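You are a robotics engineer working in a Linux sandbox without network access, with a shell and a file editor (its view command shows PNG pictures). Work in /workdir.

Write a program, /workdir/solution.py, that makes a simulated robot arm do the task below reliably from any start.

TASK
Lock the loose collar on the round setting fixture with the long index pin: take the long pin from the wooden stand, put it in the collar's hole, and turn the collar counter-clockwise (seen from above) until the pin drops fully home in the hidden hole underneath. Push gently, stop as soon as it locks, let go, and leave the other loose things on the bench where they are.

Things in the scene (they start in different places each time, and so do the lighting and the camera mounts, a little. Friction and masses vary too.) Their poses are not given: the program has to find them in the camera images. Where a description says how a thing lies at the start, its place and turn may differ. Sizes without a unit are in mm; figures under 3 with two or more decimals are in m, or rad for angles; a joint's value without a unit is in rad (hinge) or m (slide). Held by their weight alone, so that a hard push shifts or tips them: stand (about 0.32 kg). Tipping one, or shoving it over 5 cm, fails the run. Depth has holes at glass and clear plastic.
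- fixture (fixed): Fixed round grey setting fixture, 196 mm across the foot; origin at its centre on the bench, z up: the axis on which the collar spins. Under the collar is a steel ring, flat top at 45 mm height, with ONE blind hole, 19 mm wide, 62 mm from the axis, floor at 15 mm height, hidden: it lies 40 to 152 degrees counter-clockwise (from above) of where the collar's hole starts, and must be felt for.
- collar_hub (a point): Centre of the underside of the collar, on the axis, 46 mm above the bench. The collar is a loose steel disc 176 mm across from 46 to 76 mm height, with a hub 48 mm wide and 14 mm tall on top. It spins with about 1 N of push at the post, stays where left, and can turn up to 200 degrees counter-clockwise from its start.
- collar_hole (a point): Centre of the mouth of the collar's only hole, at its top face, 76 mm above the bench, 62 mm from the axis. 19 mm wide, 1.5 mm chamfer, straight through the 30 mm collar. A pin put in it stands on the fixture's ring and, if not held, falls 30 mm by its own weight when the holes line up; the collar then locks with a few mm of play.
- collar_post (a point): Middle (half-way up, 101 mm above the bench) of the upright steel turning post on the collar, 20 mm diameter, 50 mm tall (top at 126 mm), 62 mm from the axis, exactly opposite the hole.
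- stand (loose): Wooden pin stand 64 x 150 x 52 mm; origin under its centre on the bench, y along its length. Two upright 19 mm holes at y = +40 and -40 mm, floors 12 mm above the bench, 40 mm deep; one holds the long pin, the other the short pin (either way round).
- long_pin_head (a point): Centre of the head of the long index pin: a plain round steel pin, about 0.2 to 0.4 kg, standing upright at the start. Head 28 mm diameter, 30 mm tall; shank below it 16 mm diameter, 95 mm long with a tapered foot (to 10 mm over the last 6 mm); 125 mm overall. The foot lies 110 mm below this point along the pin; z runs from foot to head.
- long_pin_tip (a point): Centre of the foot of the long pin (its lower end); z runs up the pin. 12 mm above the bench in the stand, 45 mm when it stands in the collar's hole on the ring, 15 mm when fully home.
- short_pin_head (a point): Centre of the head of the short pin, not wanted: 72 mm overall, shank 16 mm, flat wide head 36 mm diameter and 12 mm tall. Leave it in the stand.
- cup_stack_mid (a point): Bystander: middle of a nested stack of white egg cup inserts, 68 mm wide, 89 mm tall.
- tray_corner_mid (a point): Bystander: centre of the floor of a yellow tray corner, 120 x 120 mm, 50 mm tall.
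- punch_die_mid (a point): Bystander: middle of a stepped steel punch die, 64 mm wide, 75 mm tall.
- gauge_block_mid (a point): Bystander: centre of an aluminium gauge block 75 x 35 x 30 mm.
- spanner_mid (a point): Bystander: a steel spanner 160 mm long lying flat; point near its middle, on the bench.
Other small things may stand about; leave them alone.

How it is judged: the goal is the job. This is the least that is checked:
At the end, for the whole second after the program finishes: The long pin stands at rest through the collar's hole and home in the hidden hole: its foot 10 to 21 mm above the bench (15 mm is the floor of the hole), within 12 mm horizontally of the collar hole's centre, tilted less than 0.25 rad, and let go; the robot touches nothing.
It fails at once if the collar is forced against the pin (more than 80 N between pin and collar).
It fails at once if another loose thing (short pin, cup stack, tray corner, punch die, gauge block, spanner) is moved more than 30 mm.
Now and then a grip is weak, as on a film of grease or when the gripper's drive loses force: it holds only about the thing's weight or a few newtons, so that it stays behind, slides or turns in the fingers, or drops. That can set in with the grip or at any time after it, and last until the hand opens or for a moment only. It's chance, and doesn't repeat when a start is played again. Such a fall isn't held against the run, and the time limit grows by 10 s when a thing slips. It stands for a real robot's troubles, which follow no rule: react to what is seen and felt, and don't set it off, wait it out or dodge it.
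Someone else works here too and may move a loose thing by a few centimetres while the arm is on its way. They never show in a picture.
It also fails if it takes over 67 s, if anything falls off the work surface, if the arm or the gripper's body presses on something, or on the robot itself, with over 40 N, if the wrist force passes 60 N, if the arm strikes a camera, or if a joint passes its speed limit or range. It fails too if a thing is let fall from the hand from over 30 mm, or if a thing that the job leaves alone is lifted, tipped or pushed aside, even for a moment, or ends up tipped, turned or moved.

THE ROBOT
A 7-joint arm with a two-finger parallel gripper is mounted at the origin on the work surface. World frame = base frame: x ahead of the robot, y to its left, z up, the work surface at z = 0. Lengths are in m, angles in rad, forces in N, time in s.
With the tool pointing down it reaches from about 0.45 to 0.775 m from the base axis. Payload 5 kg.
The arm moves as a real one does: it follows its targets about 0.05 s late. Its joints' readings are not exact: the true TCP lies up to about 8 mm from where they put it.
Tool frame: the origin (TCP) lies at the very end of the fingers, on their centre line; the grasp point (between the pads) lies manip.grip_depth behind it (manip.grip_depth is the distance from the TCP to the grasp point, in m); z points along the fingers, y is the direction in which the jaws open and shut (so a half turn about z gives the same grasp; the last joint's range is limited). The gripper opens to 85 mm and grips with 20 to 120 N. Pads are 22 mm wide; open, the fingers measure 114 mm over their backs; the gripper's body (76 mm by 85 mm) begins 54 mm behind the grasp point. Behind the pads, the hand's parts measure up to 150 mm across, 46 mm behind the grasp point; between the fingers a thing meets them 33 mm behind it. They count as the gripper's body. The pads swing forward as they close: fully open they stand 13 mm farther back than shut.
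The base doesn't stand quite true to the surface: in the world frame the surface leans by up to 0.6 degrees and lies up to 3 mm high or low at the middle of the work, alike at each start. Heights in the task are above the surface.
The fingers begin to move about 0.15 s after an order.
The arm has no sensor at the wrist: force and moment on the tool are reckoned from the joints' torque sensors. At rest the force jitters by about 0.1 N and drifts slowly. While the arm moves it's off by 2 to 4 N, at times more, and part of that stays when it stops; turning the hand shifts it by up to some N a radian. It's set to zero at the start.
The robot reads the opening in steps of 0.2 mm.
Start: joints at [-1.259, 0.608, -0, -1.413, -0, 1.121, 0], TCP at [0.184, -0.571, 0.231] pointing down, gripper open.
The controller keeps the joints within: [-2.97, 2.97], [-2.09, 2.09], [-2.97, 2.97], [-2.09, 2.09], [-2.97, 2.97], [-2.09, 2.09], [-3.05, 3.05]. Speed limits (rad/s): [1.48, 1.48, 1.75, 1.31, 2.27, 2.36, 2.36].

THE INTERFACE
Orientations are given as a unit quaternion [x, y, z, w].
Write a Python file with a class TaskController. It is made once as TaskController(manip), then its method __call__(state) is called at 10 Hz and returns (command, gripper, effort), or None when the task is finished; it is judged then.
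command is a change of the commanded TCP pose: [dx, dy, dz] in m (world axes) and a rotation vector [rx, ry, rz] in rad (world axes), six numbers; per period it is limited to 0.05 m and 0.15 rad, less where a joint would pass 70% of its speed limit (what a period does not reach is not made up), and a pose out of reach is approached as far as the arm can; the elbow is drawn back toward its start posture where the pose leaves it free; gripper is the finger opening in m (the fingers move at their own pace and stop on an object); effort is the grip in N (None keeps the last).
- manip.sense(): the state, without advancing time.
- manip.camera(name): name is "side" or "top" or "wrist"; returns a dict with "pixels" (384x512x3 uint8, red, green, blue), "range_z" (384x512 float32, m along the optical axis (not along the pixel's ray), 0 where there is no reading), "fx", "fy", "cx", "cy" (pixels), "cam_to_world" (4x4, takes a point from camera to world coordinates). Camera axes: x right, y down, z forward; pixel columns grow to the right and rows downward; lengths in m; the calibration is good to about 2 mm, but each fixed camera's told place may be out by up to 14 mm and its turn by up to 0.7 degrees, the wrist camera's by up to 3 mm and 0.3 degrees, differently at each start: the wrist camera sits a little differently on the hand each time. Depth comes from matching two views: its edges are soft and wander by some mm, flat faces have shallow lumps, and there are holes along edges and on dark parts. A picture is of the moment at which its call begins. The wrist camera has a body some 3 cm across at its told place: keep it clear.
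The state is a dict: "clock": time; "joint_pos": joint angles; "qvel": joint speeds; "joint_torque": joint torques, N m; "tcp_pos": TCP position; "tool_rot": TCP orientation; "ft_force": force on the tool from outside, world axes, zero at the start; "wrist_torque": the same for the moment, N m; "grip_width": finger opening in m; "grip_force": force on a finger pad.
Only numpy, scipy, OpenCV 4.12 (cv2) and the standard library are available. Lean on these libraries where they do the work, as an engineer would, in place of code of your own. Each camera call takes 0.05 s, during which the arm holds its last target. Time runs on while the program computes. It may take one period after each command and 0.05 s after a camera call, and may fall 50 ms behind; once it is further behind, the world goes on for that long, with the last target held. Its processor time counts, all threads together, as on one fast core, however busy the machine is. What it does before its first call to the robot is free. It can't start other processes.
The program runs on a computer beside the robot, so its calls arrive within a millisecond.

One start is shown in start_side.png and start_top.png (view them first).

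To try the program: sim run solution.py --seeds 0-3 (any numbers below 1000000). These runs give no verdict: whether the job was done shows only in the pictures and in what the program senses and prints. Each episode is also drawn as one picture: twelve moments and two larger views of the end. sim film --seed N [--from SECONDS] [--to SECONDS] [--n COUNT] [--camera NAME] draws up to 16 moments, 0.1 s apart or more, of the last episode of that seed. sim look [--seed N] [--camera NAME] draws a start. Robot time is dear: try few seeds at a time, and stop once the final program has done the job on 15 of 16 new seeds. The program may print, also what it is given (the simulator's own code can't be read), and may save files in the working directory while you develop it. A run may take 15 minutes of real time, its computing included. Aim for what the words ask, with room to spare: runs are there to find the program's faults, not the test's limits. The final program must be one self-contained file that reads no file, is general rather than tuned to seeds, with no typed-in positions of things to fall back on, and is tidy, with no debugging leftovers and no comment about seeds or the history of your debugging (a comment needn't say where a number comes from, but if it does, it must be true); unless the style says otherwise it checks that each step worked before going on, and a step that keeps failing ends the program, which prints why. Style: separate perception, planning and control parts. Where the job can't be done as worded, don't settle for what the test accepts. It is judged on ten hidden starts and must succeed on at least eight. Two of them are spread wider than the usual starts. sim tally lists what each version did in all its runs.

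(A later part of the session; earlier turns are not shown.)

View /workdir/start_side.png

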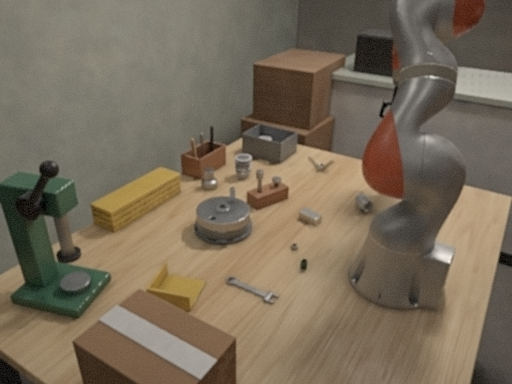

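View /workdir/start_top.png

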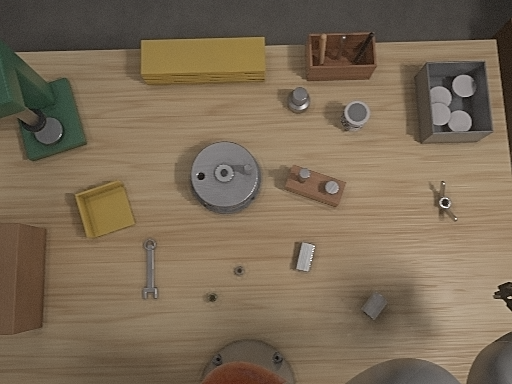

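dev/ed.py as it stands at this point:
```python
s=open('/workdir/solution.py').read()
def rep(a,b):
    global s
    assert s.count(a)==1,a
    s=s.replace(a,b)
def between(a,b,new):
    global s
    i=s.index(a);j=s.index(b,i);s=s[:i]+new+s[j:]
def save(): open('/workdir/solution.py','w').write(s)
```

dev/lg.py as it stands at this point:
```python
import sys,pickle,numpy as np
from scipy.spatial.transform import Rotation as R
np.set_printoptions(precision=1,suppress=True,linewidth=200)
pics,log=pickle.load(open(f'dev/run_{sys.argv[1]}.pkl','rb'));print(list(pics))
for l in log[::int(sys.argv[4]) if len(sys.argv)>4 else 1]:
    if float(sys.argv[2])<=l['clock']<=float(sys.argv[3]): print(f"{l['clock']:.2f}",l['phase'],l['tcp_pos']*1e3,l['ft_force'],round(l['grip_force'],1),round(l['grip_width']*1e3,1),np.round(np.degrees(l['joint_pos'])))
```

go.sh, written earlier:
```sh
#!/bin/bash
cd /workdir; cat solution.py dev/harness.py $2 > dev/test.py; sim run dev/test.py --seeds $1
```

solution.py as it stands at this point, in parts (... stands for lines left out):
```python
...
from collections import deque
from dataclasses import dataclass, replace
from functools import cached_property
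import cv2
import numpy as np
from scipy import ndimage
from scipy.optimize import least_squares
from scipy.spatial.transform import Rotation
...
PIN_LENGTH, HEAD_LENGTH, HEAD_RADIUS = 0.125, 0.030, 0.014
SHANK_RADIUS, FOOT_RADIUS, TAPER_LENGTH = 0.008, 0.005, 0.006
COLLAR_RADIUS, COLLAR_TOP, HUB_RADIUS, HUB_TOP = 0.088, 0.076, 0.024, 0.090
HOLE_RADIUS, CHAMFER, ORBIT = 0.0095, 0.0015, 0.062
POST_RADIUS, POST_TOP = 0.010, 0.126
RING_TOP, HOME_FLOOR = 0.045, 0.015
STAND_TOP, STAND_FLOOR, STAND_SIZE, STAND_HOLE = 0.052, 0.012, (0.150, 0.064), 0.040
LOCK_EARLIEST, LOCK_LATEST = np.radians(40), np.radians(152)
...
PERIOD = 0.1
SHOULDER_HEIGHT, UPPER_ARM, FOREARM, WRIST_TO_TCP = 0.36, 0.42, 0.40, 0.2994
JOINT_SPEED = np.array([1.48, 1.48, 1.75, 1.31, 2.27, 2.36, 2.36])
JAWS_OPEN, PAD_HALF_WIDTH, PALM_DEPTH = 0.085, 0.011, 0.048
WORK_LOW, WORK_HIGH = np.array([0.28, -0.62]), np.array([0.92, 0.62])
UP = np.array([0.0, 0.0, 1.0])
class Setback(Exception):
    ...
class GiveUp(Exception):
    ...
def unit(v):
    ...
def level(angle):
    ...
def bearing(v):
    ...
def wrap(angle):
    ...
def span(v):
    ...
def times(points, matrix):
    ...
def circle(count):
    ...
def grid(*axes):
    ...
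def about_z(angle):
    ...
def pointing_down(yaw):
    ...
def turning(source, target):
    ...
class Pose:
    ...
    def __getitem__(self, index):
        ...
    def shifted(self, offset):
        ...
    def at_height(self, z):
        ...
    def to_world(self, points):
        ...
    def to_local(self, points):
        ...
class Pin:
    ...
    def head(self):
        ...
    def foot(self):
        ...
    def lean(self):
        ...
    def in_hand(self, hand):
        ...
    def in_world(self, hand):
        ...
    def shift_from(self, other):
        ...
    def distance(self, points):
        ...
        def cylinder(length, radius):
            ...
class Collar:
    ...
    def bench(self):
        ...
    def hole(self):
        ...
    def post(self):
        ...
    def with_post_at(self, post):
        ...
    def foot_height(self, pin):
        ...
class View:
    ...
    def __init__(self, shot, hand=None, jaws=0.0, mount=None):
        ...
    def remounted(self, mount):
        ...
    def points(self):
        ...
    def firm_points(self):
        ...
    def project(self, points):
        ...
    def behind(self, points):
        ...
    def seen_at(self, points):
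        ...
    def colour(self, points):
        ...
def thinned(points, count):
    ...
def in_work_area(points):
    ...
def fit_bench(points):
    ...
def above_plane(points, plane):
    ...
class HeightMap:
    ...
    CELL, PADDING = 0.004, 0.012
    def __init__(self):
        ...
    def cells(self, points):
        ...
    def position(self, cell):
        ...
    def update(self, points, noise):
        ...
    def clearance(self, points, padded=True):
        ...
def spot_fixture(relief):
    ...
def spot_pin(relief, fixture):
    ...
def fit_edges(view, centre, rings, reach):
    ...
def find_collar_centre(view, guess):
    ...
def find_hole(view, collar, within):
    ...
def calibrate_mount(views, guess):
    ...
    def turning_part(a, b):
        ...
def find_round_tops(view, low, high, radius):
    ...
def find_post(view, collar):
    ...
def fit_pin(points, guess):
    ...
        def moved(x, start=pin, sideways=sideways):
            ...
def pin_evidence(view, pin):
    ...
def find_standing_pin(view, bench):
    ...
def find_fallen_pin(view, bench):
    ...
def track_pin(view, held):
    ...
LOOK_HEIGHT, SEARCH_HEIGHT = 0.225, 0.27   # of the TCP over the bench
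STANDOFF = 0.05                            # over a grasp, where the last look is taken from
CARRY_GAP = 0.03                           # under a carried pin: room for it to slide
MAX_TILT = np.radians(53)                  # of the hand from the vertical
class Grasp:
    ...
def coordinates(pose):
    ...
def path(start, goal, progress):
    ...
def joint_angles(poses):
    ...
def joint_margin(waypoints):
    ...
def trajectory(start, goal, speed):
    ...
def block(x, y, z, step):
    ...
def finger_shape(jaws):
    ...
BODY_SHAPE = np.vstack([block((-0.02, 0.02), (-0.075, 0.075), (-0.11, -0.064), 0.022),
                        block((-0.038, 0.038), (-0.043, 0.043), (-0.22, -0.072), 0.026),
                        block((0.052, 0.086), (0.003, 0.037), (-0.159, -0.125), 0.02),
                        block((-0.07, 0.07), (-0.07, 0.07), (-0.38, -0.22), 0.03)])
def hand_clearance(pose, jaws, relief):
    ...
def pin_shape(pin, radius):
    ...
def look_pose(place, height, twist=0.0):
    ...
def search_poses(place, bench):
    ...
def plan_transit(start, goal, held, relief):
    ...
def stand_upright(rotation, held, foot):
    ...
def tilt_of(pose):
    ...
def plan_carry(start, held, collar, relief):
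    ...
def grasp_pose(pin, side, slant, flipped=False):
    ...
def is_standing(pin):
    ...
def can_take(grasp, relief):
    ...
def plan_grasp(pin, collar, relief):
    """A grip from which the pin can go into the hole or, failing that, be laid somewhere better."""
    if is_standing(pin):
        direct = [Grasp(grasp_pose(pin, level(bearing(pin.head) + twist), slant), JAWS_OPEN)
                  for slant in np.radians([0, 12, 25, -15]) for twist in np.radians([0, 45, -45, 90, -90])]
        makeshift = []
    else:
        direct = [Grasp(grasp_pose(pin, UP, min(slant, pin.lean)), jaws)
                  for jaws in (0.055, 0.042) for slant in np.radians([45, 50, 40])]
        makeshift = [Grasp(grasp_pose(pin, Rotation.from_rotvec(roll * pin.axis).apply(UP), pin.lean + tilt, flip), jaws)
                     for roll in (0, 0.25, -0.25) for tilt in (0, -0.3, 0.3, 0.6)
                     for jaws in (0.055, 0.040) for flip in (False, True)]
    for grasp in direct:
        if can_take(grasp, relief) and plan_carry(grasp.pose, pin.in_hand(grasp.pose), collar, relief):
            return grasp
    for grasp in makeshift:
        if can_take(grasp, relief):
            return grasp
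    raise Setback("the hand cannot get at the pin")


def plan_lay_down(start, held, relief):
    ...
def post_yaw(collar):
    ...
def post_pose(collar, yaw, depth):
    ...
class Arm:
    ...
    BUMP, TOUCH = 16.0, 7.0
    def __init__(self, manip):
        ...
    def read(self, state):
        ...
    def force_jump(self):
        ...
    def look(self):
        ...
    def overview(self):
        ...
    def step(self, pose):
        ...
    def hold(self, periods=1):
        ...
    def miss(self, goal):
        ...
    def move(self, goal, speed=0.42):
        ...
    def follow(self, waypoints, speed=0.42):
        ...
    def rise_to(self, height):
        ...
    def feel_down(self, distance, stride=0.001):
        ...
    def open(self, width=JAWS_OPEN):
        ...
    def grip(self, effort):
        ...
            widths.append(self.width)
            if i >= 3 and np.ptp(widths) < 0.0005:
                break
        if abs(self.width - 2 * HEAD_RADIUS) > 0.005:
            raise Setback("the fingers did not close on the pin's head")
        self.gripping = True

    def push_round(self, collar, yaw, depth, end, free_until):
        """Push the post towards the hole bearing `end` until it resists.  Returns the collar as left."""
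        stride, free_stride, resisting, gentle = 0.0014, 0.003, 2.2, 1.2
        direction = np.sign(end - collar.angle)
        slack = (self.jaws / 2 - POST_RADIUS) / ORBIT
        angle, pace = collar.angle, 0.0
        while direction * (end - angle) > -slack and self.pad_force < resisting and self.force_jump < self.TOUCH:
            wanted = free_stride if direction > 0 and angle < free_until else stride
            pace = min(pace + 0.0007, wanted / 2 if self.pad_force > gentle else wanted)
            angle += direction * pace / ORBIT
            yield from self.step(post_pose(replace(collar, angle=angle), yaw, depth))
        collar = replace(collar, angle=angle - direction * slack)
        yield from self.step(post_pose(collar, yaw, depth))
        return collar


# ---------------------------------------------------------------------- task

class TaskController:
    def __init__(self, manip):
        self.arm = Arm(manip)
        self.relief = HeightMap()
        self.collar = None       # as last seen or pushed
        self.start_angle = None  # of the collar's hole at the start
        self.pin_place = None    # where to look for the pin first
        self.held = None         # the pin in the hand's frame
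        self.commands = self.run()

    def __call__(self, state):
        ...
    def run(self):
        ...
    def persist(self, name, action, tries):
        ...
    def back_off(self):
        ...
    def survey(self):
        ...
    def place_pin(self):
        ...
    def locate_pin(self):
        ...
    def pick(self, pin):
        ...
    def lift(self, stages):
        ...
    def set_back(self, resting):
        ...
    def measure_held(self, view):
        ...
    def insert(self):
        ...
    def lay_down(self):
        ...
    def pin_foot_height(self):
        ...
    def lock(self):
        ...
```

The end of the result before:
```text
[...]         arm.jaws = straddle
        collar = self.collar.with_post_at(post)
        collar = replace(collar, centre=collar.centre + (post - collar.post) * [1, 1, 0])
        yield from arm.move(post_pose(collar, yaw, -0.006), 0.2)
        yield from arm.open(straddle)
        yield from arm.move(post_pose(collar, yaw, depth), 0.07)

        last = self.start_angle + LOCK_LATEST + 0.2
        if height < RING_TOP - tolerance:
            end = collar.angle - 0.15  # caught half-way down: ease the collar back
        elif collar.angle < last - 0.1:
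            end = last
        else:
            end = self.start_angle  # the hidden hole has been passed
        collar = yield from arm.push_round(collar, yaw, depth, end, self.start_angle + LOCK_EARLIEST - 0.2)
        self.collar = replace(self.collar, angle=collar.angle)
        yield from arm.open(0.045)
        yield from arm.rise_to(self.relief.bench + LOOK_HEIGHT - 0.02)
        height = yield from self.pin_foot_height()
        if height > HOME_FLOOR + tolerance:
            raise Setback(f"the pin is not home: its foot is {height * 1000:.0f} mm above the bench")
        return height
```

```bash
cd /workdir; python3 - <<'E'
import sys;sys.path.insert(0,'dev')
from ed import *
between('        makeshift = [Grasp(','    for grasp in direct','''        sides = Rotation.from_rotvec(np.outer([0, 0.25, -0.25], pin.axis)).apply(UP)
        makeshift = [Grasp(grasp_pose(pin, side, pin.lean + tilt, flipped), jaws)
                     for side in sides for tilt in (0, -0.3, 0.3, 0.6)
                     for jaws in (0.055, 0.040) for flipped in (False, True)]
''')
save()
from importlib import import_module
sys.path.insert(0,'.')
from solution import *
a=unit(np.array([-1,0,-.06]));g=plan_grasp(Pin(np.array([.77,0,.015]),a),Collar(np.array([.55,.2,.076]),1.5),HeightMap());print(g.pose.p,tilt_of(g.pose))
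E
sim run solution.py --seeds 100-107
```

```text
[0.75502693 0.         0.00360162] 0.0
seed 100: ran (42.74 s, 0.24 s of it while the program computed)
  peaks (forces smoothed over 0.04 s; joint_speed as a share of its limit): {'wrist_N': 8.12, 'joint_speed': 0.49}
  printed:
    Setback in putting the pin in the collar: the grip was weak and the pin has been set back
    Done: the collar is locked, with the pin's foot seen 14.8 mm above the bench.
seed 101: ran (33.26 s, 0.26 s of it while the program computed)
  peaks (forces smoothed over 0.04 s; joint_speed as a share of its limit): {'wrist_N': 6.97, 'joint_speed': 0.5}
  printed:
    Done: the collar is locked, with the pin's foot seen 14.6 mm above the bench.
seed 102: ran (34.85 s, 0.3 s of it while the program computed)
  peaks (forces smoothed over 0.04 s; joint_speed as a share of its limit): {'wrist_N': 5.95, 'joint_speed': 0.49}
  printed:
    Done: the collar is locked, with the pin's foot seen 14.3 mm above the bench.
seed 103: ran (36.69 s, 0.54 s of it while the program computed)
  peaks (forces smoothed over 0.04 s; joint_speed as a share of its limit): {'wrist_N': 11.66, 'joint_speed': 0.51}
  printed:
    Done: the collar is locked, with the pin's foot seen 14.9 mm above the bench.
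seed 104: ran (34.48 s, 0.18 s of it while the program computed)
  peaks (forces smoothed over 0.04 s; joint_speed as a share of its limit): {'wrist_N': 8.76, 'joint_speed': 0.49}
  printed:
    Done: the collar is locked, with the pin's foot seen 14.3 mm above the bench.
seed 105: ran (35.86 s, 0.41 s of it while the program computed)
  peaks (forces smoothed over 0.04 s; joint_speed as a share of its limit): {'wrist_N': 5.54, 'joint_speed': 0.49}
  printed:
    Done: the collar is locked, with the pin's foot seen 14.9 mm above the bench.
seed 106: ran (33.11 s, 0.16 s of it while the program computed)
  peaks (forces smoothed over 0.04 s; joint_speed as a share of its limit): {'wrist_N': 7.06, 'joint_speed': 0.49}
  printed:
    Done: the collar is locked, with the pin's foot seen 14.1 mm above the bench.
seed 107: ran (38.13 s, 0.18 s of it while the program computed)
  peaks (forces smoothed over 0.04 s; joint_speed as a share of its limit): {'wrist_N': 9.38, 'joint_speed': 0.49}
  printed:
    Done: the collar is locked, with the pin's foot seen 15.4 mm above the bench.
seed 100 drawn, picture: /workdir/pics/film_43_100.png
seed 101 drawn, picture: /workdir/pics/film_43_101.png
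seed 102 drawn, picture: /workdir/pics/film_43_102.png
seed 103 drawn, picture: /workdir/pics/film_43_103.png
seed 104 drawn, picture: /workdir/pics/film_43_104.png
seed 105 drawn, picture: /workdir/pics/film_43_105.png
seed 106 drawn, picture: /workdir/pics/film_43_106.png
seed 107 drawn, picture: /workdir/pics/film_43_107.png
8 run
```

```bash
cd /workdir; sim run solution.py --seeds 108-115; sim tally
```

```text
seed 108: ran (36.95 s, 0.35 s of it while the program computed)
  peaks (forces smoothed over 0.04 s; joint_speed as a share of its limit): {'wrist_N': 6.98, 'joint_speed': 0.49}
  printed:
    Done: the collar is locked, with the pin's foot seen 14.9 mm above the bench.
seed 109: ran (34.98 s, 0.38 s of it while the program computed)
  peaks (forces smoothed over 0.04 s; joint_speed as a share of its limit): {'wrist_N': 6.23, 'joint_speed': 0.49}
  printed:
    Done: the collar is locked, with the pin's foot seen 14.7 mm above the bench.
seed 110: ran (49.33 s, 0.38 s of it while the program computed)
  peaks (forces smoothed over 0.04 s; joint_speed as a share of its limit): {'wrist_N': 9.68, 'joint_speed': 0.49}
  printed:
    Setback in locking the collar: the pin is not home: its foot is 44 mm above the bench
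    Setback in locking the collar: the pin is not home: its foot is 44 mm above the bench
    Done: the collar is locked, with the pin's foot seen 14.6 mm above the bench.
seed 111: ran (38.63 s, 0.68 s of it while the program computed)
  peaks (forces smoothed over 0.04 s; joint_speed as a share of its limit): {'wrist_N': 10.59, 'joint_speed': 0.5}
  printed:
    Done: the collar is locked, with the pin's foot seen 15.3 mm above the bench.
seed 112: ran (34.02 s, 0.32 s of it while the program computed)
  peaks (forces smoothed over 0.04 s; joint_speed as a share of its limit): {'wrist_N': 9.37, 'joint_speed': 0.49}
  printed:
    Done: the collar is locked, with the pin's foot seen 14.4 mm above the bench.
seed 113: ran (38.45 s, 0.15 s of it while the program computed)
  peaks (forces smoothed over 0.04 s; joint_speed as a share of its limit): {'wrist_N': 9.9, 'joint_speed': 0.49}
  printed:
    Setback in locking the collar: the pin is not home: its foot is 44 mm above the bench
    Done: the collar is locked, with the pin's foot seen 14.1 mm above the bench.
seed 114: ran (34.68 s, 0.13 s of it while the program computed)
  peaks (forces smoothed over 0.04 s; joint_speed as a share of its limit): {'wrist_N': 5.55, 'joint_speed': 0.49}
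  printed:
    Done: the collar is locked, with the pin's foot seen 14.8 mm above the bench.
seed 115: ran (34.73 s, 0.17 s of it while the program computed)
  peaks (forces smoothed over 0.04 s; joint_speed as a share of its limit): {'wrist_N': 5.53, 'joint_speed': 0.5}
  printed:
    Done: the collar is locked, with the pin's foot seen 14.9 mm above the bench.
seed 108 drawn, picture: /workdir/pics/film_51_108.png
seed 109 drawn, picture: /workdir/pics/film_51_109.png
seed 110 drawn, picture: /workdir/pics/film_51_110.png
seed 111 drawn, picture: /workdir/pics/film_51_111.png
seed 112 drawn, picture: /workdir/pics/film_51_112.png
seed 113 drawn, picture: /workdir/pics/film_51_113.png
seed 114 drawn, picture: /workdir/pics/film_51_114.png
seed 115 drawn, picture: /workdir/pics/film_51_115.png
8 run
version 1, dev/cap.py: 8 runs, on seeds 0-7; peak wrist force 0 N, highest fall 0 mm, largest shift of a thing to be left alone 0 mm
version 2, dev/p1.py: 2 runs, on seeds 0-1; peak wrist force 3 N, highest fall 0 mm, largest shift of a thing to be left alone 0 mm
version 3, dev/p2.py: 1 runs, on seeds 0; peak wrist force 4 N, highest fall 0 mm, largest shift of a thing to be left alone 0 mm
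version 4, dev/p2.py: 1 runs, on seeds 0; peak wrist force 17 N, highest fall 11 mm, largest shift of a thing to be left alone 0 mm
version 5, dev/test.py: 3 runs, on seeds 1-3; peak wrist force 10 N, highest fall 16 mm, largest shift of a thing to be left alone 0 mm
version 6, dev/test.py: 3 runs, on seeds 4-6; peak wrist force 4 N, highest fall 0 mm, largest shift of a thing to be left alone 0 mm
version 7, dev/test.py: 2 runs, on seeds 4-5; peak wrist force 8 N, highest fall 97 mm, largest shift of a thing to be left alone 0 mm
version 8, dev/test.py: 4 runs, on seeds 4-7; peak wrist force 11 N, highest fall 197 mm, largest shift of a thing to be left alone 2 mm
version 9, dev/test.py: 6 runs, on seeds 8-13; peak wrist force 24 N, highest fall 121 mm, largest shift of a thing to be left alone 2 mm
version 10, dev/test.py: 4 runs, on seeds 11,14-16; peak wrist force 10 N, highest fall 108 mm, largest shift of a thing to be left alone 0 mm
version 11, dev/test.py: 1 runs, on seeds 17; peak wrist force 8 N, highest fall 12 mm, largest shift of a thing to be left alone 0 mm
version 12, solution.py as it stands: 16 runs, on seeds 100-115; peak wrist force 12 N, highest fall 15 mm, largest shift of a thing to be left alone 0 mm
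```

```bash
cd /workdir; dev/go.sh 110 | tee /tmp/o; n=$(grep -o 'run_[0-9]*' /tmp/o | cut -c5-); python3 dev/lg.py $n 20 50 | awk '$2=="pin_foot_height"' | grep " 29\.[0-9] " | cut -c1-75
```

```text
seed 110: ran (45.37 s, 0.17 s of it while the program computed)
  peaks (forces smoothed over 0.04 s; joint_speed as a share of its limit): {'wrist_N': 5.81, 'joint_speed': 0.49}
  printed:
    Setback in locking the collar: the pin is not home: its foot is 44 mm above the bench
    Setback in locking the collar: the pin is not home: its foot is 44 mm above the bench
    Setback in locking the collar: the pin is not home: its foot is 44 mm above the bench
    Setback in locking the collar: the pin is not home: its foot is 44 mm above the bench
    Gave up locking the collar after 4 tries: the pin is not home: its foot is 44 mm above the bench
    survey@0.0 locate_pin@4.8 [[ 590. -197.  126.] [ 0.03 -0.02 -1.  ]] pick@6.5 lift@9.4 insert@13.5 locate_pin@18.9 [[646. 239. 157.] [ 0.02 -0.01 -1.  ]] lock@19.2 pin_foot_height@19.2 [44.4] pin_foot_height@25.5 [44.4] back_off@26.4 lock@26.6 pin_foot_height@26.6 [44.4] pin_foot_height@31.4 [44.4] back_off@32.2 lock@32.5 pin_foot_height@32.5 [44.4] pin_foot_height@37.2 [44.4] back_off@38.1 lock@38.4 pin_foot_height@38.4 [44.3] pin_foot_height@43.0 [44.4]
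    run_18585336 centre [640. 177.  78.] start 82 turned 3 maxpad 2.4052883684635162
seed 110 drawn, picture: /workdir/pics/film_52_110.png
1 run
22.40 pin_foot_height [629.  115.3 148.2] [-1.4 -0.2 -0.5] 0.0 29.0 [ 18.  
22.50 pin_foot_height [628.7 115.2 139.4] [-1.3 -0.5  0.9] 0.0 29.0 [ 18.  
22.60 pin_foot_height [628.6 115.2 135.2] [-1.2 -0.2 -0. ] 0.0 29.0 [ 18.  
22.70 pin_foot_height [628.6 115.2 134.3] [-1.2  0.5  1.1] 0.0 29.0 [ 17.  
22.80 pin_foot_height [628.7 115.2 134. ] [-1.1 -0.3  0.6] 0.0 29.0 [ 17.  
22.90 pin_foot_height [628.7 115.2 132.5] [-1.2 -1.   0.8] 0.0 29.0 [ 17.  
23.00 pin_foot_height [628.7 115.2 129.4] [-2.1 -0.7  0.7] 0.0 29.0 [ 17.  
23.10 pin_foot_height [628.7 115.2 124.9] [-1.3 -0.6  0.6] 0.0 29.0 [ 16.  
23.20 pin_foot_height [628.7 115.2 119. ] [-1.6 -0.7  1.1] 0.0 29.0 [ 16.  
23.30 pin_foot_height [628.6 115.2 113.1] [-1.8 -0.9  0.7] 0.0 29.0 [ 16.  
23.40 pin_foot_height [628.6 115.2 108.8] [-1.7 -0.5  0.1] 0.0 29.0 [ 16.  
23.50 pin_foot_height [628.6 115.2 106. ] [-1.8  0.   1.1] 0.0 29.0 [ 15.  
23.60 pin_foot_height [628.6 115.2 104.7] [-0.6 -0.1  1. ] 0.0 29.0 [ 15.  
23.70 pin_foot_height [628.6 115.2 104.4] [-0.9 -0.3  1.3] 0.0 29.0 [ 15.  
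23.80 pin_foot_height [629.  115.1 104.4] [-0.4 -0.3  0.3] 0.0 29.0 [ 15.  
23.90 pin_foot_height [630.1 115.  104.4] [-1.4  0.1 -0.4] 0.0 29.0 [ 14.  
24.00 pin_foot_height [631.9 114.7 104.4] [-1.  -0.7  0.3] 0.0 29.0 [ 14.  
24.10 pin_foot_height [634.4 114.5 104.4] [-5.9  1.7  0.7] 2.4 29.0 [ 13.  
24.20 pin_foot_height [633.2 114.5 104.3] [-0.1 -1.1 -0.4] 0.0 29.0 [ 14.  
24.30 pin_foot_height [631.1 114.8 104.4] [-1.4 -1.5  0.7] 0.0 29.0 [ 14.  
28.25 pin_foot_height [630.3 114.9 148.2] [-2.5 -0.2 -0.2] 0.0 29.0 [ 11.  
28.35 pin_foot_height [630.2 114.7 139.4] [-0.5 -0.9 -0.3] 0.0 29.0 [ 11.  
28.45 pin_foot_height [630.1 114.7 135.2] [-1.1  0.1  1.2] 0.0 29.0 [ 11.  
28.55 pin_foot_height [630.1 114.7 134.3] [-2.1 -0.3  0.6] 0.0 29.0 [ 11.  
28.65 pin_foot_height [630.2 114.7 134. ] [-2.  -0.7  0.7] 0.0 29.0 [ 11.  
28.75 pin_foot_height [630.2 114.7 132.5] [-1.3 -0.7  0.4] 0.0 29.0 [ 11.  
28.85 pin_foot_height [630.2 114.7 129.4] [-1.7 -1.3  1.4] 0.0 29.0 [ 11.  
28.95 pin_foot_height [630.3 114.7 124.9] [-1.7 -1.   0. ] 0.0 29.0 [ 11.  
29.05 pin_foot_height [630.3 114.7 119. ] [-2.4 -0.1  0.7] 0.0 29.0 [ 11.  
29.15 pin_foot_height [630.2 114.7 113.1] [-0.8 -0.7 -0.1] 0.0 29.0 [ 11.  
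29.25 pin_foot_height [630.2 114.7 108.8] [-1.7 -0.4  0.9] 0.0 29.0 [ 11.  
29.35 pin_foot_height [630.2 114.7 106. ] [-1.  -0.9  1.2] 0.0 29.0 [ 11.  
29.45 pin_foot_height [630.2 114.7 104.7] [-2.  -0.5  0.3] 0.0 29.0 [ 11.  
29.55 pin_foot_height [630.2 114.7 104.4] [-1.8 -0.5  0.2] 0.0 29.0 [ 11.  
29.65 pin_foot_height [630.6 114.6 104.4] [-1.9  0.4  1.3] 0.0 29.0 [ 11.  
29.75 pin_foot_height [631.7 114.5 104.4] [-1.4  0.8 -0. ] 0.0 29.0 [ 11.  
29.85 pin_foot_height [633.5 114.3 104.4] [-0.5 -0.1  0.7] 0.0 29.0 [ 10.  
29.95 pin_foot_height [636.  114.1 104.4] [-5.9  1.8  2.2] 2.4 29.0 [ 10.  
30.05 pin_foot_height [634.7 114.1 104.3] [-0.8 -0.  -0.2] 0.0 29.0 [ 10.  
30.15 pin_foot_height [632.6 114.4 104.4] [-1.1  0.4  0.3] 0.0 29.0 [ 10.  
34.10 pin_foot_height [631.6 114.6 148.2] [-1.1  0.   0.2] 0.0 29.0 [ 11.  
34.20 pin_foot_height [631.4 114.4 139.4] [-1.2 -0.2 -0.3] 0.0 29.0 [ 11.  
34.30 pin_foot_height [631.3 114.3 135.2] [-1.  -0.8  0. ] 0.0 29.0 [ 11.  
34.40 pin_foot_height [631.3 114.4 134.3] [-0.8 -0.8  0.4] 0.0 29.0 [ 11.  
34.50 pin_foot_height [631.4 114.4 134. ] [-0.6 -0.9  0.4] 0.0 29.0 [ 10.  
34.60 pin_foot_height [631.4 114.4 132.5] [-1.3 -0.4  0.8] 0.0 29.0 [ 10.  
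34.70 pin_foot_height [631.4 114.4 129.4] [-0.9 -0.2  0.7] 0.0 29.0 [ 10.  
34.80 pin_foot_height [631.4 114.4 124.9] [-1.4 -0.3 -0.4] 0.0 29.0 [ 10.  
34.90 pin_foot_height [631.5 114.4 119. ] [-1.8 -0.5  0.5] 0.0 29.0 [ 10.  
35.00 pin_foot_height [631.4 114.4 113.1] [-0.4 -1.4 -0.1] 0.0 29.0 [ 10.  
35.10 pin_foot_height [631.4 114.4 108.8] [-1.3 -0.1  0.9] 0.0 29.0 [ 10.  
35.20 pin_foot_height [631.4 114.4 106. ] [-1.9 -0.   0.2] 0.0 29.0 [ 10.  
35.30 pin_foot_height [631.4 114.4 104.7] [-0.9 -0.9  0. ] 0.0 29.0 [ 10.  
35.40 pin_foot_height [631.4 114.4 104.4] [-1.2 -1.5  0.3] 0.0 29.0 [ 10.  
35.50 pin_foot_height [631.8 114.3 104.4] [-1.6 -1.2  1.6] 0.0 29.0 [ 10.  
35.60 pin_foot_height [632.9 114.2 104.4] [-0.9 -1.3  0.5] 0.0 29.0 [ 10.  
35.70 pin_foot_height [634.7 114.1 104.4] [-1.3  0.2  0.3] 0.0 29.0 [ 10.  
35.80 pin_foot_height [637.2 113.9 104.4] [-6.8  0.6  0.9] 2.4 29.0 [ 10.  
35.90 pin_foot_height [635.9 113.9 104.3] [-0.5 -1.1 -0.2] 0.0 29.0 [ 10.  
36.00 pin_foot_height [633.8 114.2 104.4] [-1.7  0.1 -0.1] 0.0 29.0 [ 10.  
39.95 pin_foot_height [632.8 114.5 148.2] [-1.3 -0.7 -0.4] 0.0 29.0 [ 10.  
40.05 pin_foot_height [632.6 114.4 139.4] [-2.  -1.7  0.7] 0.0 29.0 [ 10.  
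40.15 pin_foot_height [632.5 114.3 135.2] [-0.8 -0.3  1.1] 0.0 29.0 [ 10.  
40.25 pin_foot_height [632.5 114.3 134.3] [-1.6 -0.3  0.8] 0.0 29.0 [ 10.  
40.35 pin_foot_height [632.6 114.3 134. ] [-1.   0.1  1.1] 0.0 29.0 [ 10.  
40.45 pin_foot_height [632.6 114.3 132.5] [-1.3 -0.1 -0.1] 0.0 29.0 [ 10.  
40.55 pin_foot_height [632.6 114.3 129.4] [-1.6  0.4 -0.1] 0.0 29.0 [ 10.  
40.65 pin_foot_height [632.6 114.3 124.9] [-2.1 -0.3  0.7] 0.0 29.0 [ 10.  
40.75 pin_foot_height [632.6 114.3 119. ] [-1.8  0.4  1. ] 0.0 29.0 [ 10.  
40.85 pin_foot_height [632.5 114.3 113.1] [-1.2  0.1  0.9] 0.0 29.0 [ 10.  
40.95 pin_foot_height [632.5 114.3 108.8] [-1.4 -0.4  0.2] 0.0 29.0 [ 10.  
41.05 pin_foot_height [632.5 114.3 106. ] [-1.8 -1.2  0.4] 0.0 29.0 [ 10.  
41.15 pin_foot_height [632.5 114.3 104.7] [-0.8 -1.   1. ] 0.0 29.0 [ 10.  
41.25 pin_foot_height [632.5 114.3 104.4] [-1.3 -0.6  1.1] 0.0 29.0 [ 10.  
41.35 pin_foot_height [632.9 114.3 104.4] [-1.4 -0.3  0.8] 0.0 29.0 [ 10.  
41.45 pin_foot_height [634.1 114.2 104.4] [-1.1 -1.2  0.1] 0.0 29.0 [ 10.  
41.55 pin_foot_height [635.9 114.1 104.4] [-1.5 -1.   0.1] 0.0 29.0 [ 10.  
41.65 pin_foot_height [638.3 114.  104.4] [-6.8  1.4  0.9] 2.3 29.0 [ 10.  
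41.75 pin_foot_height [637.1 113.9 104.3] [-0.4 -0.9 -0.2] 0.0 29.0 [ 10.  
41.85 pin_foot_height [635.  114.1 104.4] [-0.7 -0.3 -0.2] 0.0 29.0 [ 10.
```

```bash
cd /workdir; python3 - <<'E'
import sys;sys.path.insert(0,'dev')
from ed import *
between('    def push_round(','        collar = replace(collar, angle=angle - direction','''    def push_round(self, collar, yaw, depth, end, free_until):
        """Push the post towards the hole bearing `end` until it resists.  Returns the collar as left.

        Setting the heavy collar moving takes a brief force too, so the pad meets the post
        slowly, and only resistance that outlasts a pause counts as the lock.
        """
        creep, stride, free_stride, gain = 0.0008, 0.0014, 0.0028, 0.0002  # at the post, per period
        firm, resisting = 1.3, 2.2                                         # pad forces
        direction = np.sign(end - collar.angle)
        slack = (self.jaws / 2 - POST_RADIUS) / ORBIT
        angle, pace = collar.angle, creep
        while direction * (end - angle) > -slack:
            angle += direction * pace / ORBIT
            yield from self.step(post_pose(replace(collar, angle=angle), yaw, depth))
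            if self.pad_force > resisting or self.force_jump > self.TOUCH:
                yield from self.hold()
                if self.pad_force > resisting or self.force_jump > self.TOUCH:
                    break
                pace = creep
            elif self.pad_force > firm or abs(angle - collar.angle) < slack:
                pace = max(pace - 3 * gain, creep)
            else:
                pace = min(pace + gain, free_stride if direction > 0 and angle < free_until else stride)
''')
save()
E
dev/go.sh 110,113 | tee /tmp/o; for n in $(grep -o 'run_[0-9]*' /tmp/o | cut -c5-); do python3 dev/lg.py $n 22 50 | awk '$2=="pin_foot_height"' | grep " 29\.[0-9] " | sed 's/.*\] \([0-9.]*\) 29\.[0-9] .*/\1/' | tr '\n' ' '; echo; done
```

```text
seed 110: ran (38.41 s, 0.36 s of it while the program computed)
  peaks (forces smoothed over 0.04 s; joint_speed as a share of its limit): {'wrist_N': 9.13, 'joint_speed': 0.49}
  printed:
    Done: the collar is locked, with the pin's foot seen 14.7 mm above the bench.
    survey@0.0 locate_pin@4.8 [[ 590. -198.  126.] [ 0.03 -0.01 -1.  ]] pick@6.5 lift@9.6 insert@13.8 locate_pin@19.2 [[646. 239. 157.] [ 0.02  0.   -1.  ]] lock@19.5 pin_foot_height@19.5 [44.4] pin_foot_height@35.7 [14.7]
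    run_18671147 centre [640. 177.  78.] start 82 turned 131 maxpad 4.487754553556442
seed 113: ran (33.54 s, 0.39 s of it while the program computed)
  peaks (forces smoothed over 0.04 s; joint_speed as a share of its limit): {'wrist_N': 8.5, 'joint_speed': 0.49}
  printed:
    Done: the collar is locked, with the pin's foot seen 14.1 mm above the bench.
    survey@0.0 locate_pin@4.8 [[ 507. -194.  125.] [ 0.02 -0.01 -1.  ]] pick@6.2 lift@9.2 insert@12.8 locate_pin@18.1 [[554. 100. 156.] [ 0.02  0.   -1.  ]] lock@18.4 pin_foot_height@18.4 [44.2] pin_foot_height@31.0 [14.1]
    run_18666893 centre [553.  39.  78.] start 88 turned 86 maxpad 3.9712397754192352
seed 110 drawn, picture: /workdir/pics/film_54_110.png
seed 113 drawn, picture: /workdir/pics/film_54_113.png
2 run
0.0 0.0 0.0 0.0 0.0 0.0 0.0 0.0 0.0 0.0 0.0 0.0 0.0 0.0 0.0 0.0 0.0 0.0 0.0 0.0 0.0 0.3 0.4 0.6 0.6 0.6 0.6 0.6 0.7 0.7 0.7 0.7 0.7 0.6 0.6 0.6 0.6 0.6 0.6 0.6 0.6 0.6 0.6 0.6 0.6 0.6 0.6 0.6 0.6 0.6 0.6 0.6 0.6 0.6 0.6 0.6 0.6 0.6 0.6 0.6 0.6 0.6 0.6 0.6 0.6 0.6 0.6 0.6 0.6 0.6 0.6 0.6 0.6 0.6 0.6 0.7 0.7 0.7 0.7 0.7 0.8 0.8 0.8 0.8 0.9 0.9 0.9 0.9 0.9 0.9 0.9 0.9 0.9 0.9 0.9 0.9 0.9 0.9 0.9 0.9 0.9 0.9 0.9 0.9 0.9 1.0 1.1 0.0 0.5 0.6 0.5 0.0 0.0 0.7 1.6 4.2 4.5 0.0 0.0 
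0.0 0.0 0.0 0.0 0.0 0.0 0.0 0.0 0.0 0.0 0.0 0.0 0.0 0.0 0.0 0.4 0.4 0.6 0.6 0.6 0.6 0.6 0.7 0.7 0.7 0.7 0.7 0.7 0.7 0.6 0.6 0.6 0.6 0.6 0.6 0.6 0.6 0.6 0.6 0.6 0.6 0.6 0.6 0.6 0.6 0.6 0.6 0.6 0.6 0.6 0.6 0.6 0.6 0.6 0.6 0.6 0.6 0.6 0.6 0.6 0.6 0.6 0.6 0.6 0.6 0.7 0.0 0.5 0.5 0.5 0.0 0.0 0.3 0.5 3.8 4.0 0.0 0.0
```

```bash
cd /workdir; sim run solution.py --seeds 200-215 | grep -v "drawn\|printed:" | sed 's/(forces smoothed.*limit)//'; sim tally | tail -3; ls pics | grep _2[01][0-9] | head -3
```

```text
seed 200: ran (35.31 s, 0.36 s of it while the program computed)
  peaks : {'wrist_N': 7.25, 'joint_speed': 0.49}
    Done: the collar is locked, with the pin's foot seen 14.6 mm above the bench.
seed 201: ran (34.38 s, 0.63 s of it while the program computed)
  peaks : {'wrist_N': 9.41, 'joint_speed': 0.49}
    Done: the collar is locked, with the pin's foot seen 14.7 mm above the bench.
seed 202: ran (37.45 s, 0.45 s of it while the program computed)
  peaks : {'wrist_N': 12.44, 'joint_speed': 0.5}
    Done: the collar is locked, with the pin's foot seen 15.0 mm above the bench.
seed 203: ran (35.92 s, 0.42 s of it while the program computed)
  peaks : {'wrist_N': 11.04, 'joint_speed': 0.49}
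    Done: the collar is locked, with the pin's foot seen 14.8 mm above the bench.
seed 204: ran (33.87 s, 0.17 s of it while the program computed)
  peaks : {'wrist_N': 11.81, 'joint_speed': 0.49}
    Done: the collar is locked, with the pin's foot seen 14.5 mm above the bench.
seed 205: ran (32.72 s, 0.27 s of it while the program computed)
  peaks : {'wrist_N': 7.96, 'joint_speed': 0.49}
    Done: the collar is locked, with the pin's foot seen 14.2 mm above the bench.
seed 206: ran (37.34 s, 0.09 s of it while the program computed)
  peaks : {'wrist_N': 11.03, 'joint_speed': 0.49}
    Done: the collar is locked, with the pin's foot seen 14.6 mm above the bench.
seed 207: ran (34.02 s, 0.17 s of it while the program computed)
  peaks : {'wrist_N': 11.41, 'joint_speed': 0.5}
    Done: the collar is locked, with the pin's foot seen 14.4 mm above the bench.
seed 208: ran (38.83 s, 0.28 s of it while the program computed)
  peaks : {'wrist_N': 14.33, 'joint_speed': 0.49}
    Done: the collar is locked, with the pin's foot seen 14.8 mm above the bench.
seed 209: ran (37.14 s, 0.09 s of it while the program computed)
  peaks : {'wrist_N': 8.59, 'joint_speed': 0.49}
    Done: the collar is locked, with the pin's foot seen 14.4 mm above the bench.
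seed 210: ran (34.39 s, 0.14 s of it while the program computed)
  peaks : {'wrist_N': 12.83, 'joint_speed': 0.5}
    Done: the collar is locked, with the pin's foot seen 14.6 mm above the bench.
seed 211: ran (36.08 s, 0.17 s of it while the program computed)
  peaks : {'wrist_N': 11.39, 'joint_speed': 0.51}
    Done: the collar is locked, with the pin's foot seen 14.8 mm above the bench.
seed 212: ran (35.29 s, 0.14 s of it while the program computed)
  peaks : {'wrist_N': 13.2, 'joint_speed': 0.49}
    Done: the collar is locked, with the pin's foot seen 14.8 mm above the bench.
seed 213: ran (32.93 s, 0.08 s of it while the program computed)
  peaks : {'wrist_N': 10.27, 'joint_speed': 0.49}
    Done: the collar is locked, with the pin's foot seen 14.3 mm above the bench.
seed 214: ran (31.06 s, 0.41 s of it while the program computed)
  peaks : {'wrist_N': 10.4, 'joint_speed': 0.51}
    Done: the collar is locked, with the pin's foot seen 14.5 mm above the bench.
seed 215: ran (35.23 s, 0.38 s of it while the program computed)
  peaks : {'wrist_N': 8.95, 'joint_speed': 0.5}
    Done: the collar is locked, with the pin's foot seen 14.7 mm above the bench.
16 run
version 13, dev/test.py: 1 runs, on seeds 110; peak wrist force 6 N, highest fall 0 mm, largest shift of a thing to be left alone 0 mm
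version 14, dev/test.py: 2 runs, on seeds 110,113; peak wrist force 9 N, highest fall 8 mm, largest shift of a thing to be left alone 0 mm
version 15, solution.py as it stands: 16 runs, on seeds 200-215; peak wrist force 14 N, highest fall 16 mm, largest shift of a thing to be left alone 0 mm
film_70_200.png
film_70_201.png
film_70_202.png
```

```bash
cd /workdir; python3 -c "
import cv2,numpy as np
t=[cv2.resize(cv2.imread(f'pics/film_70_{s}.png')[675:],(800,300),interpolation=cv2.INTER_AREA) for s in range(200,216)]
cv2.imwrite('dev/a.png',np.vstack([np.hstack(t[i:i+2]) for i in range(0,16,2)]))"; grep -n -i "seed\|open(\|pickle\|debug" solution.py | grep -v "arm.open\|def open"; awk 'length>120' solution.py; rm -rf __pycache__
```

View /workdir/dev/a.png

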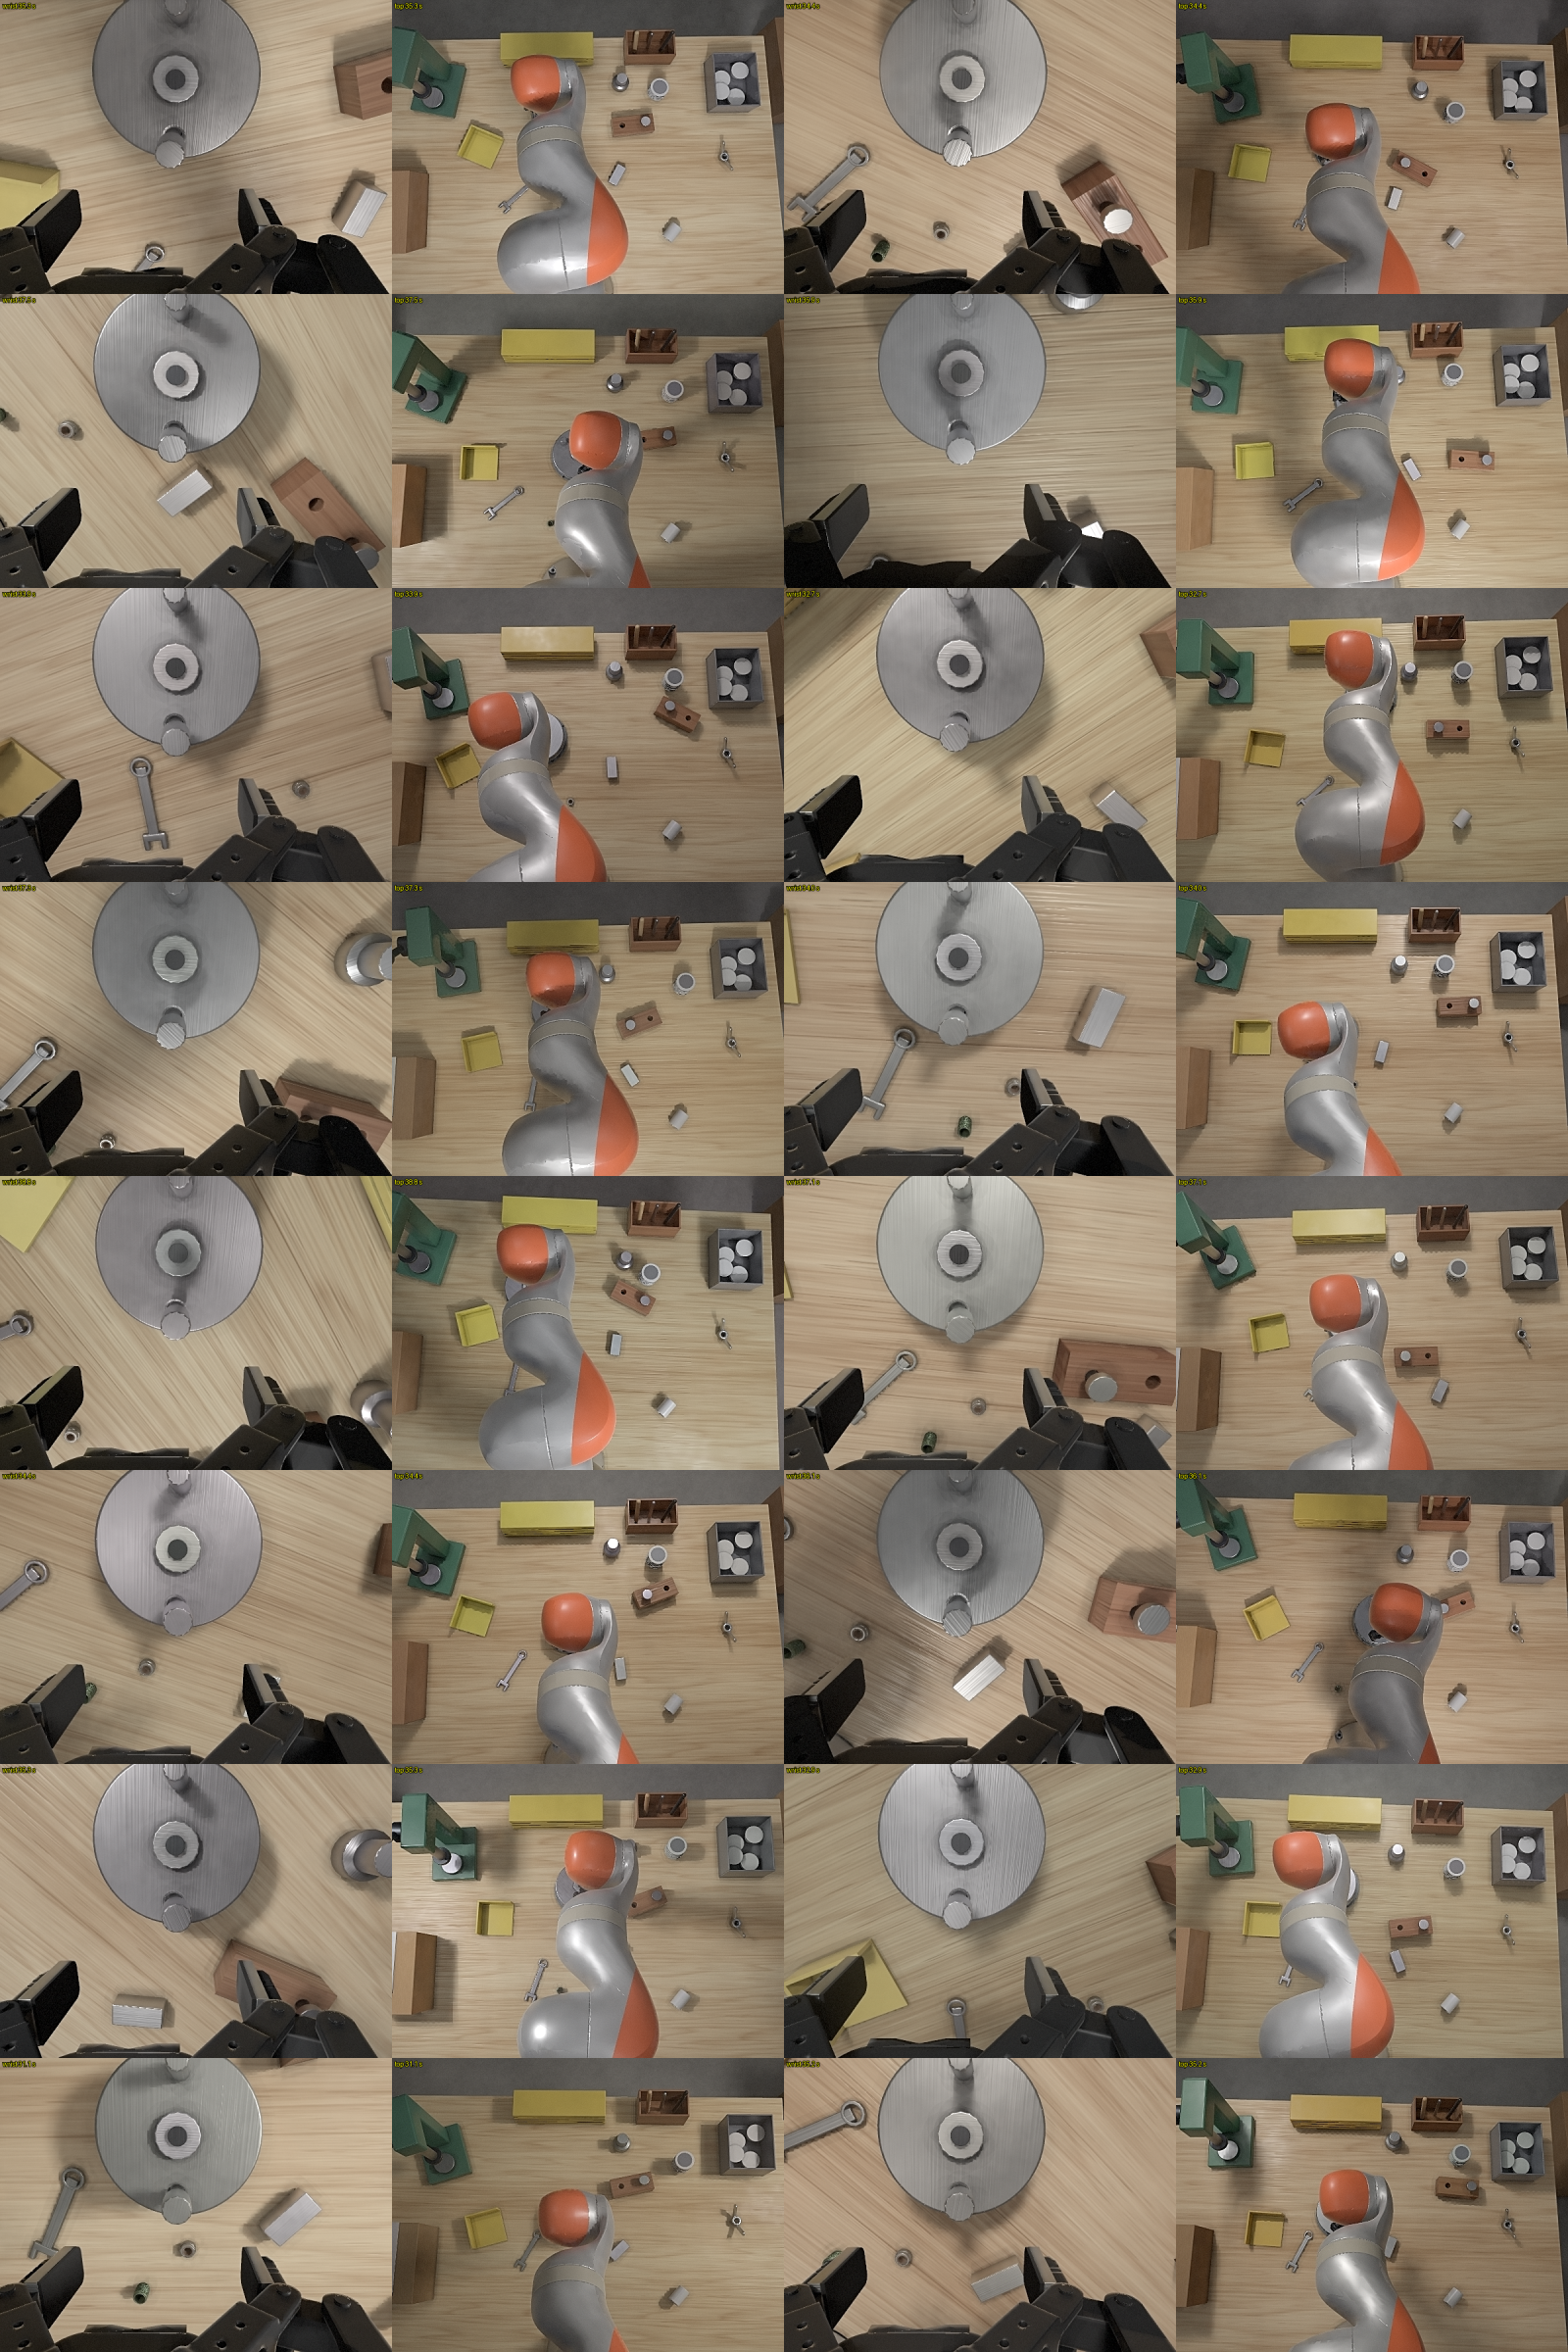

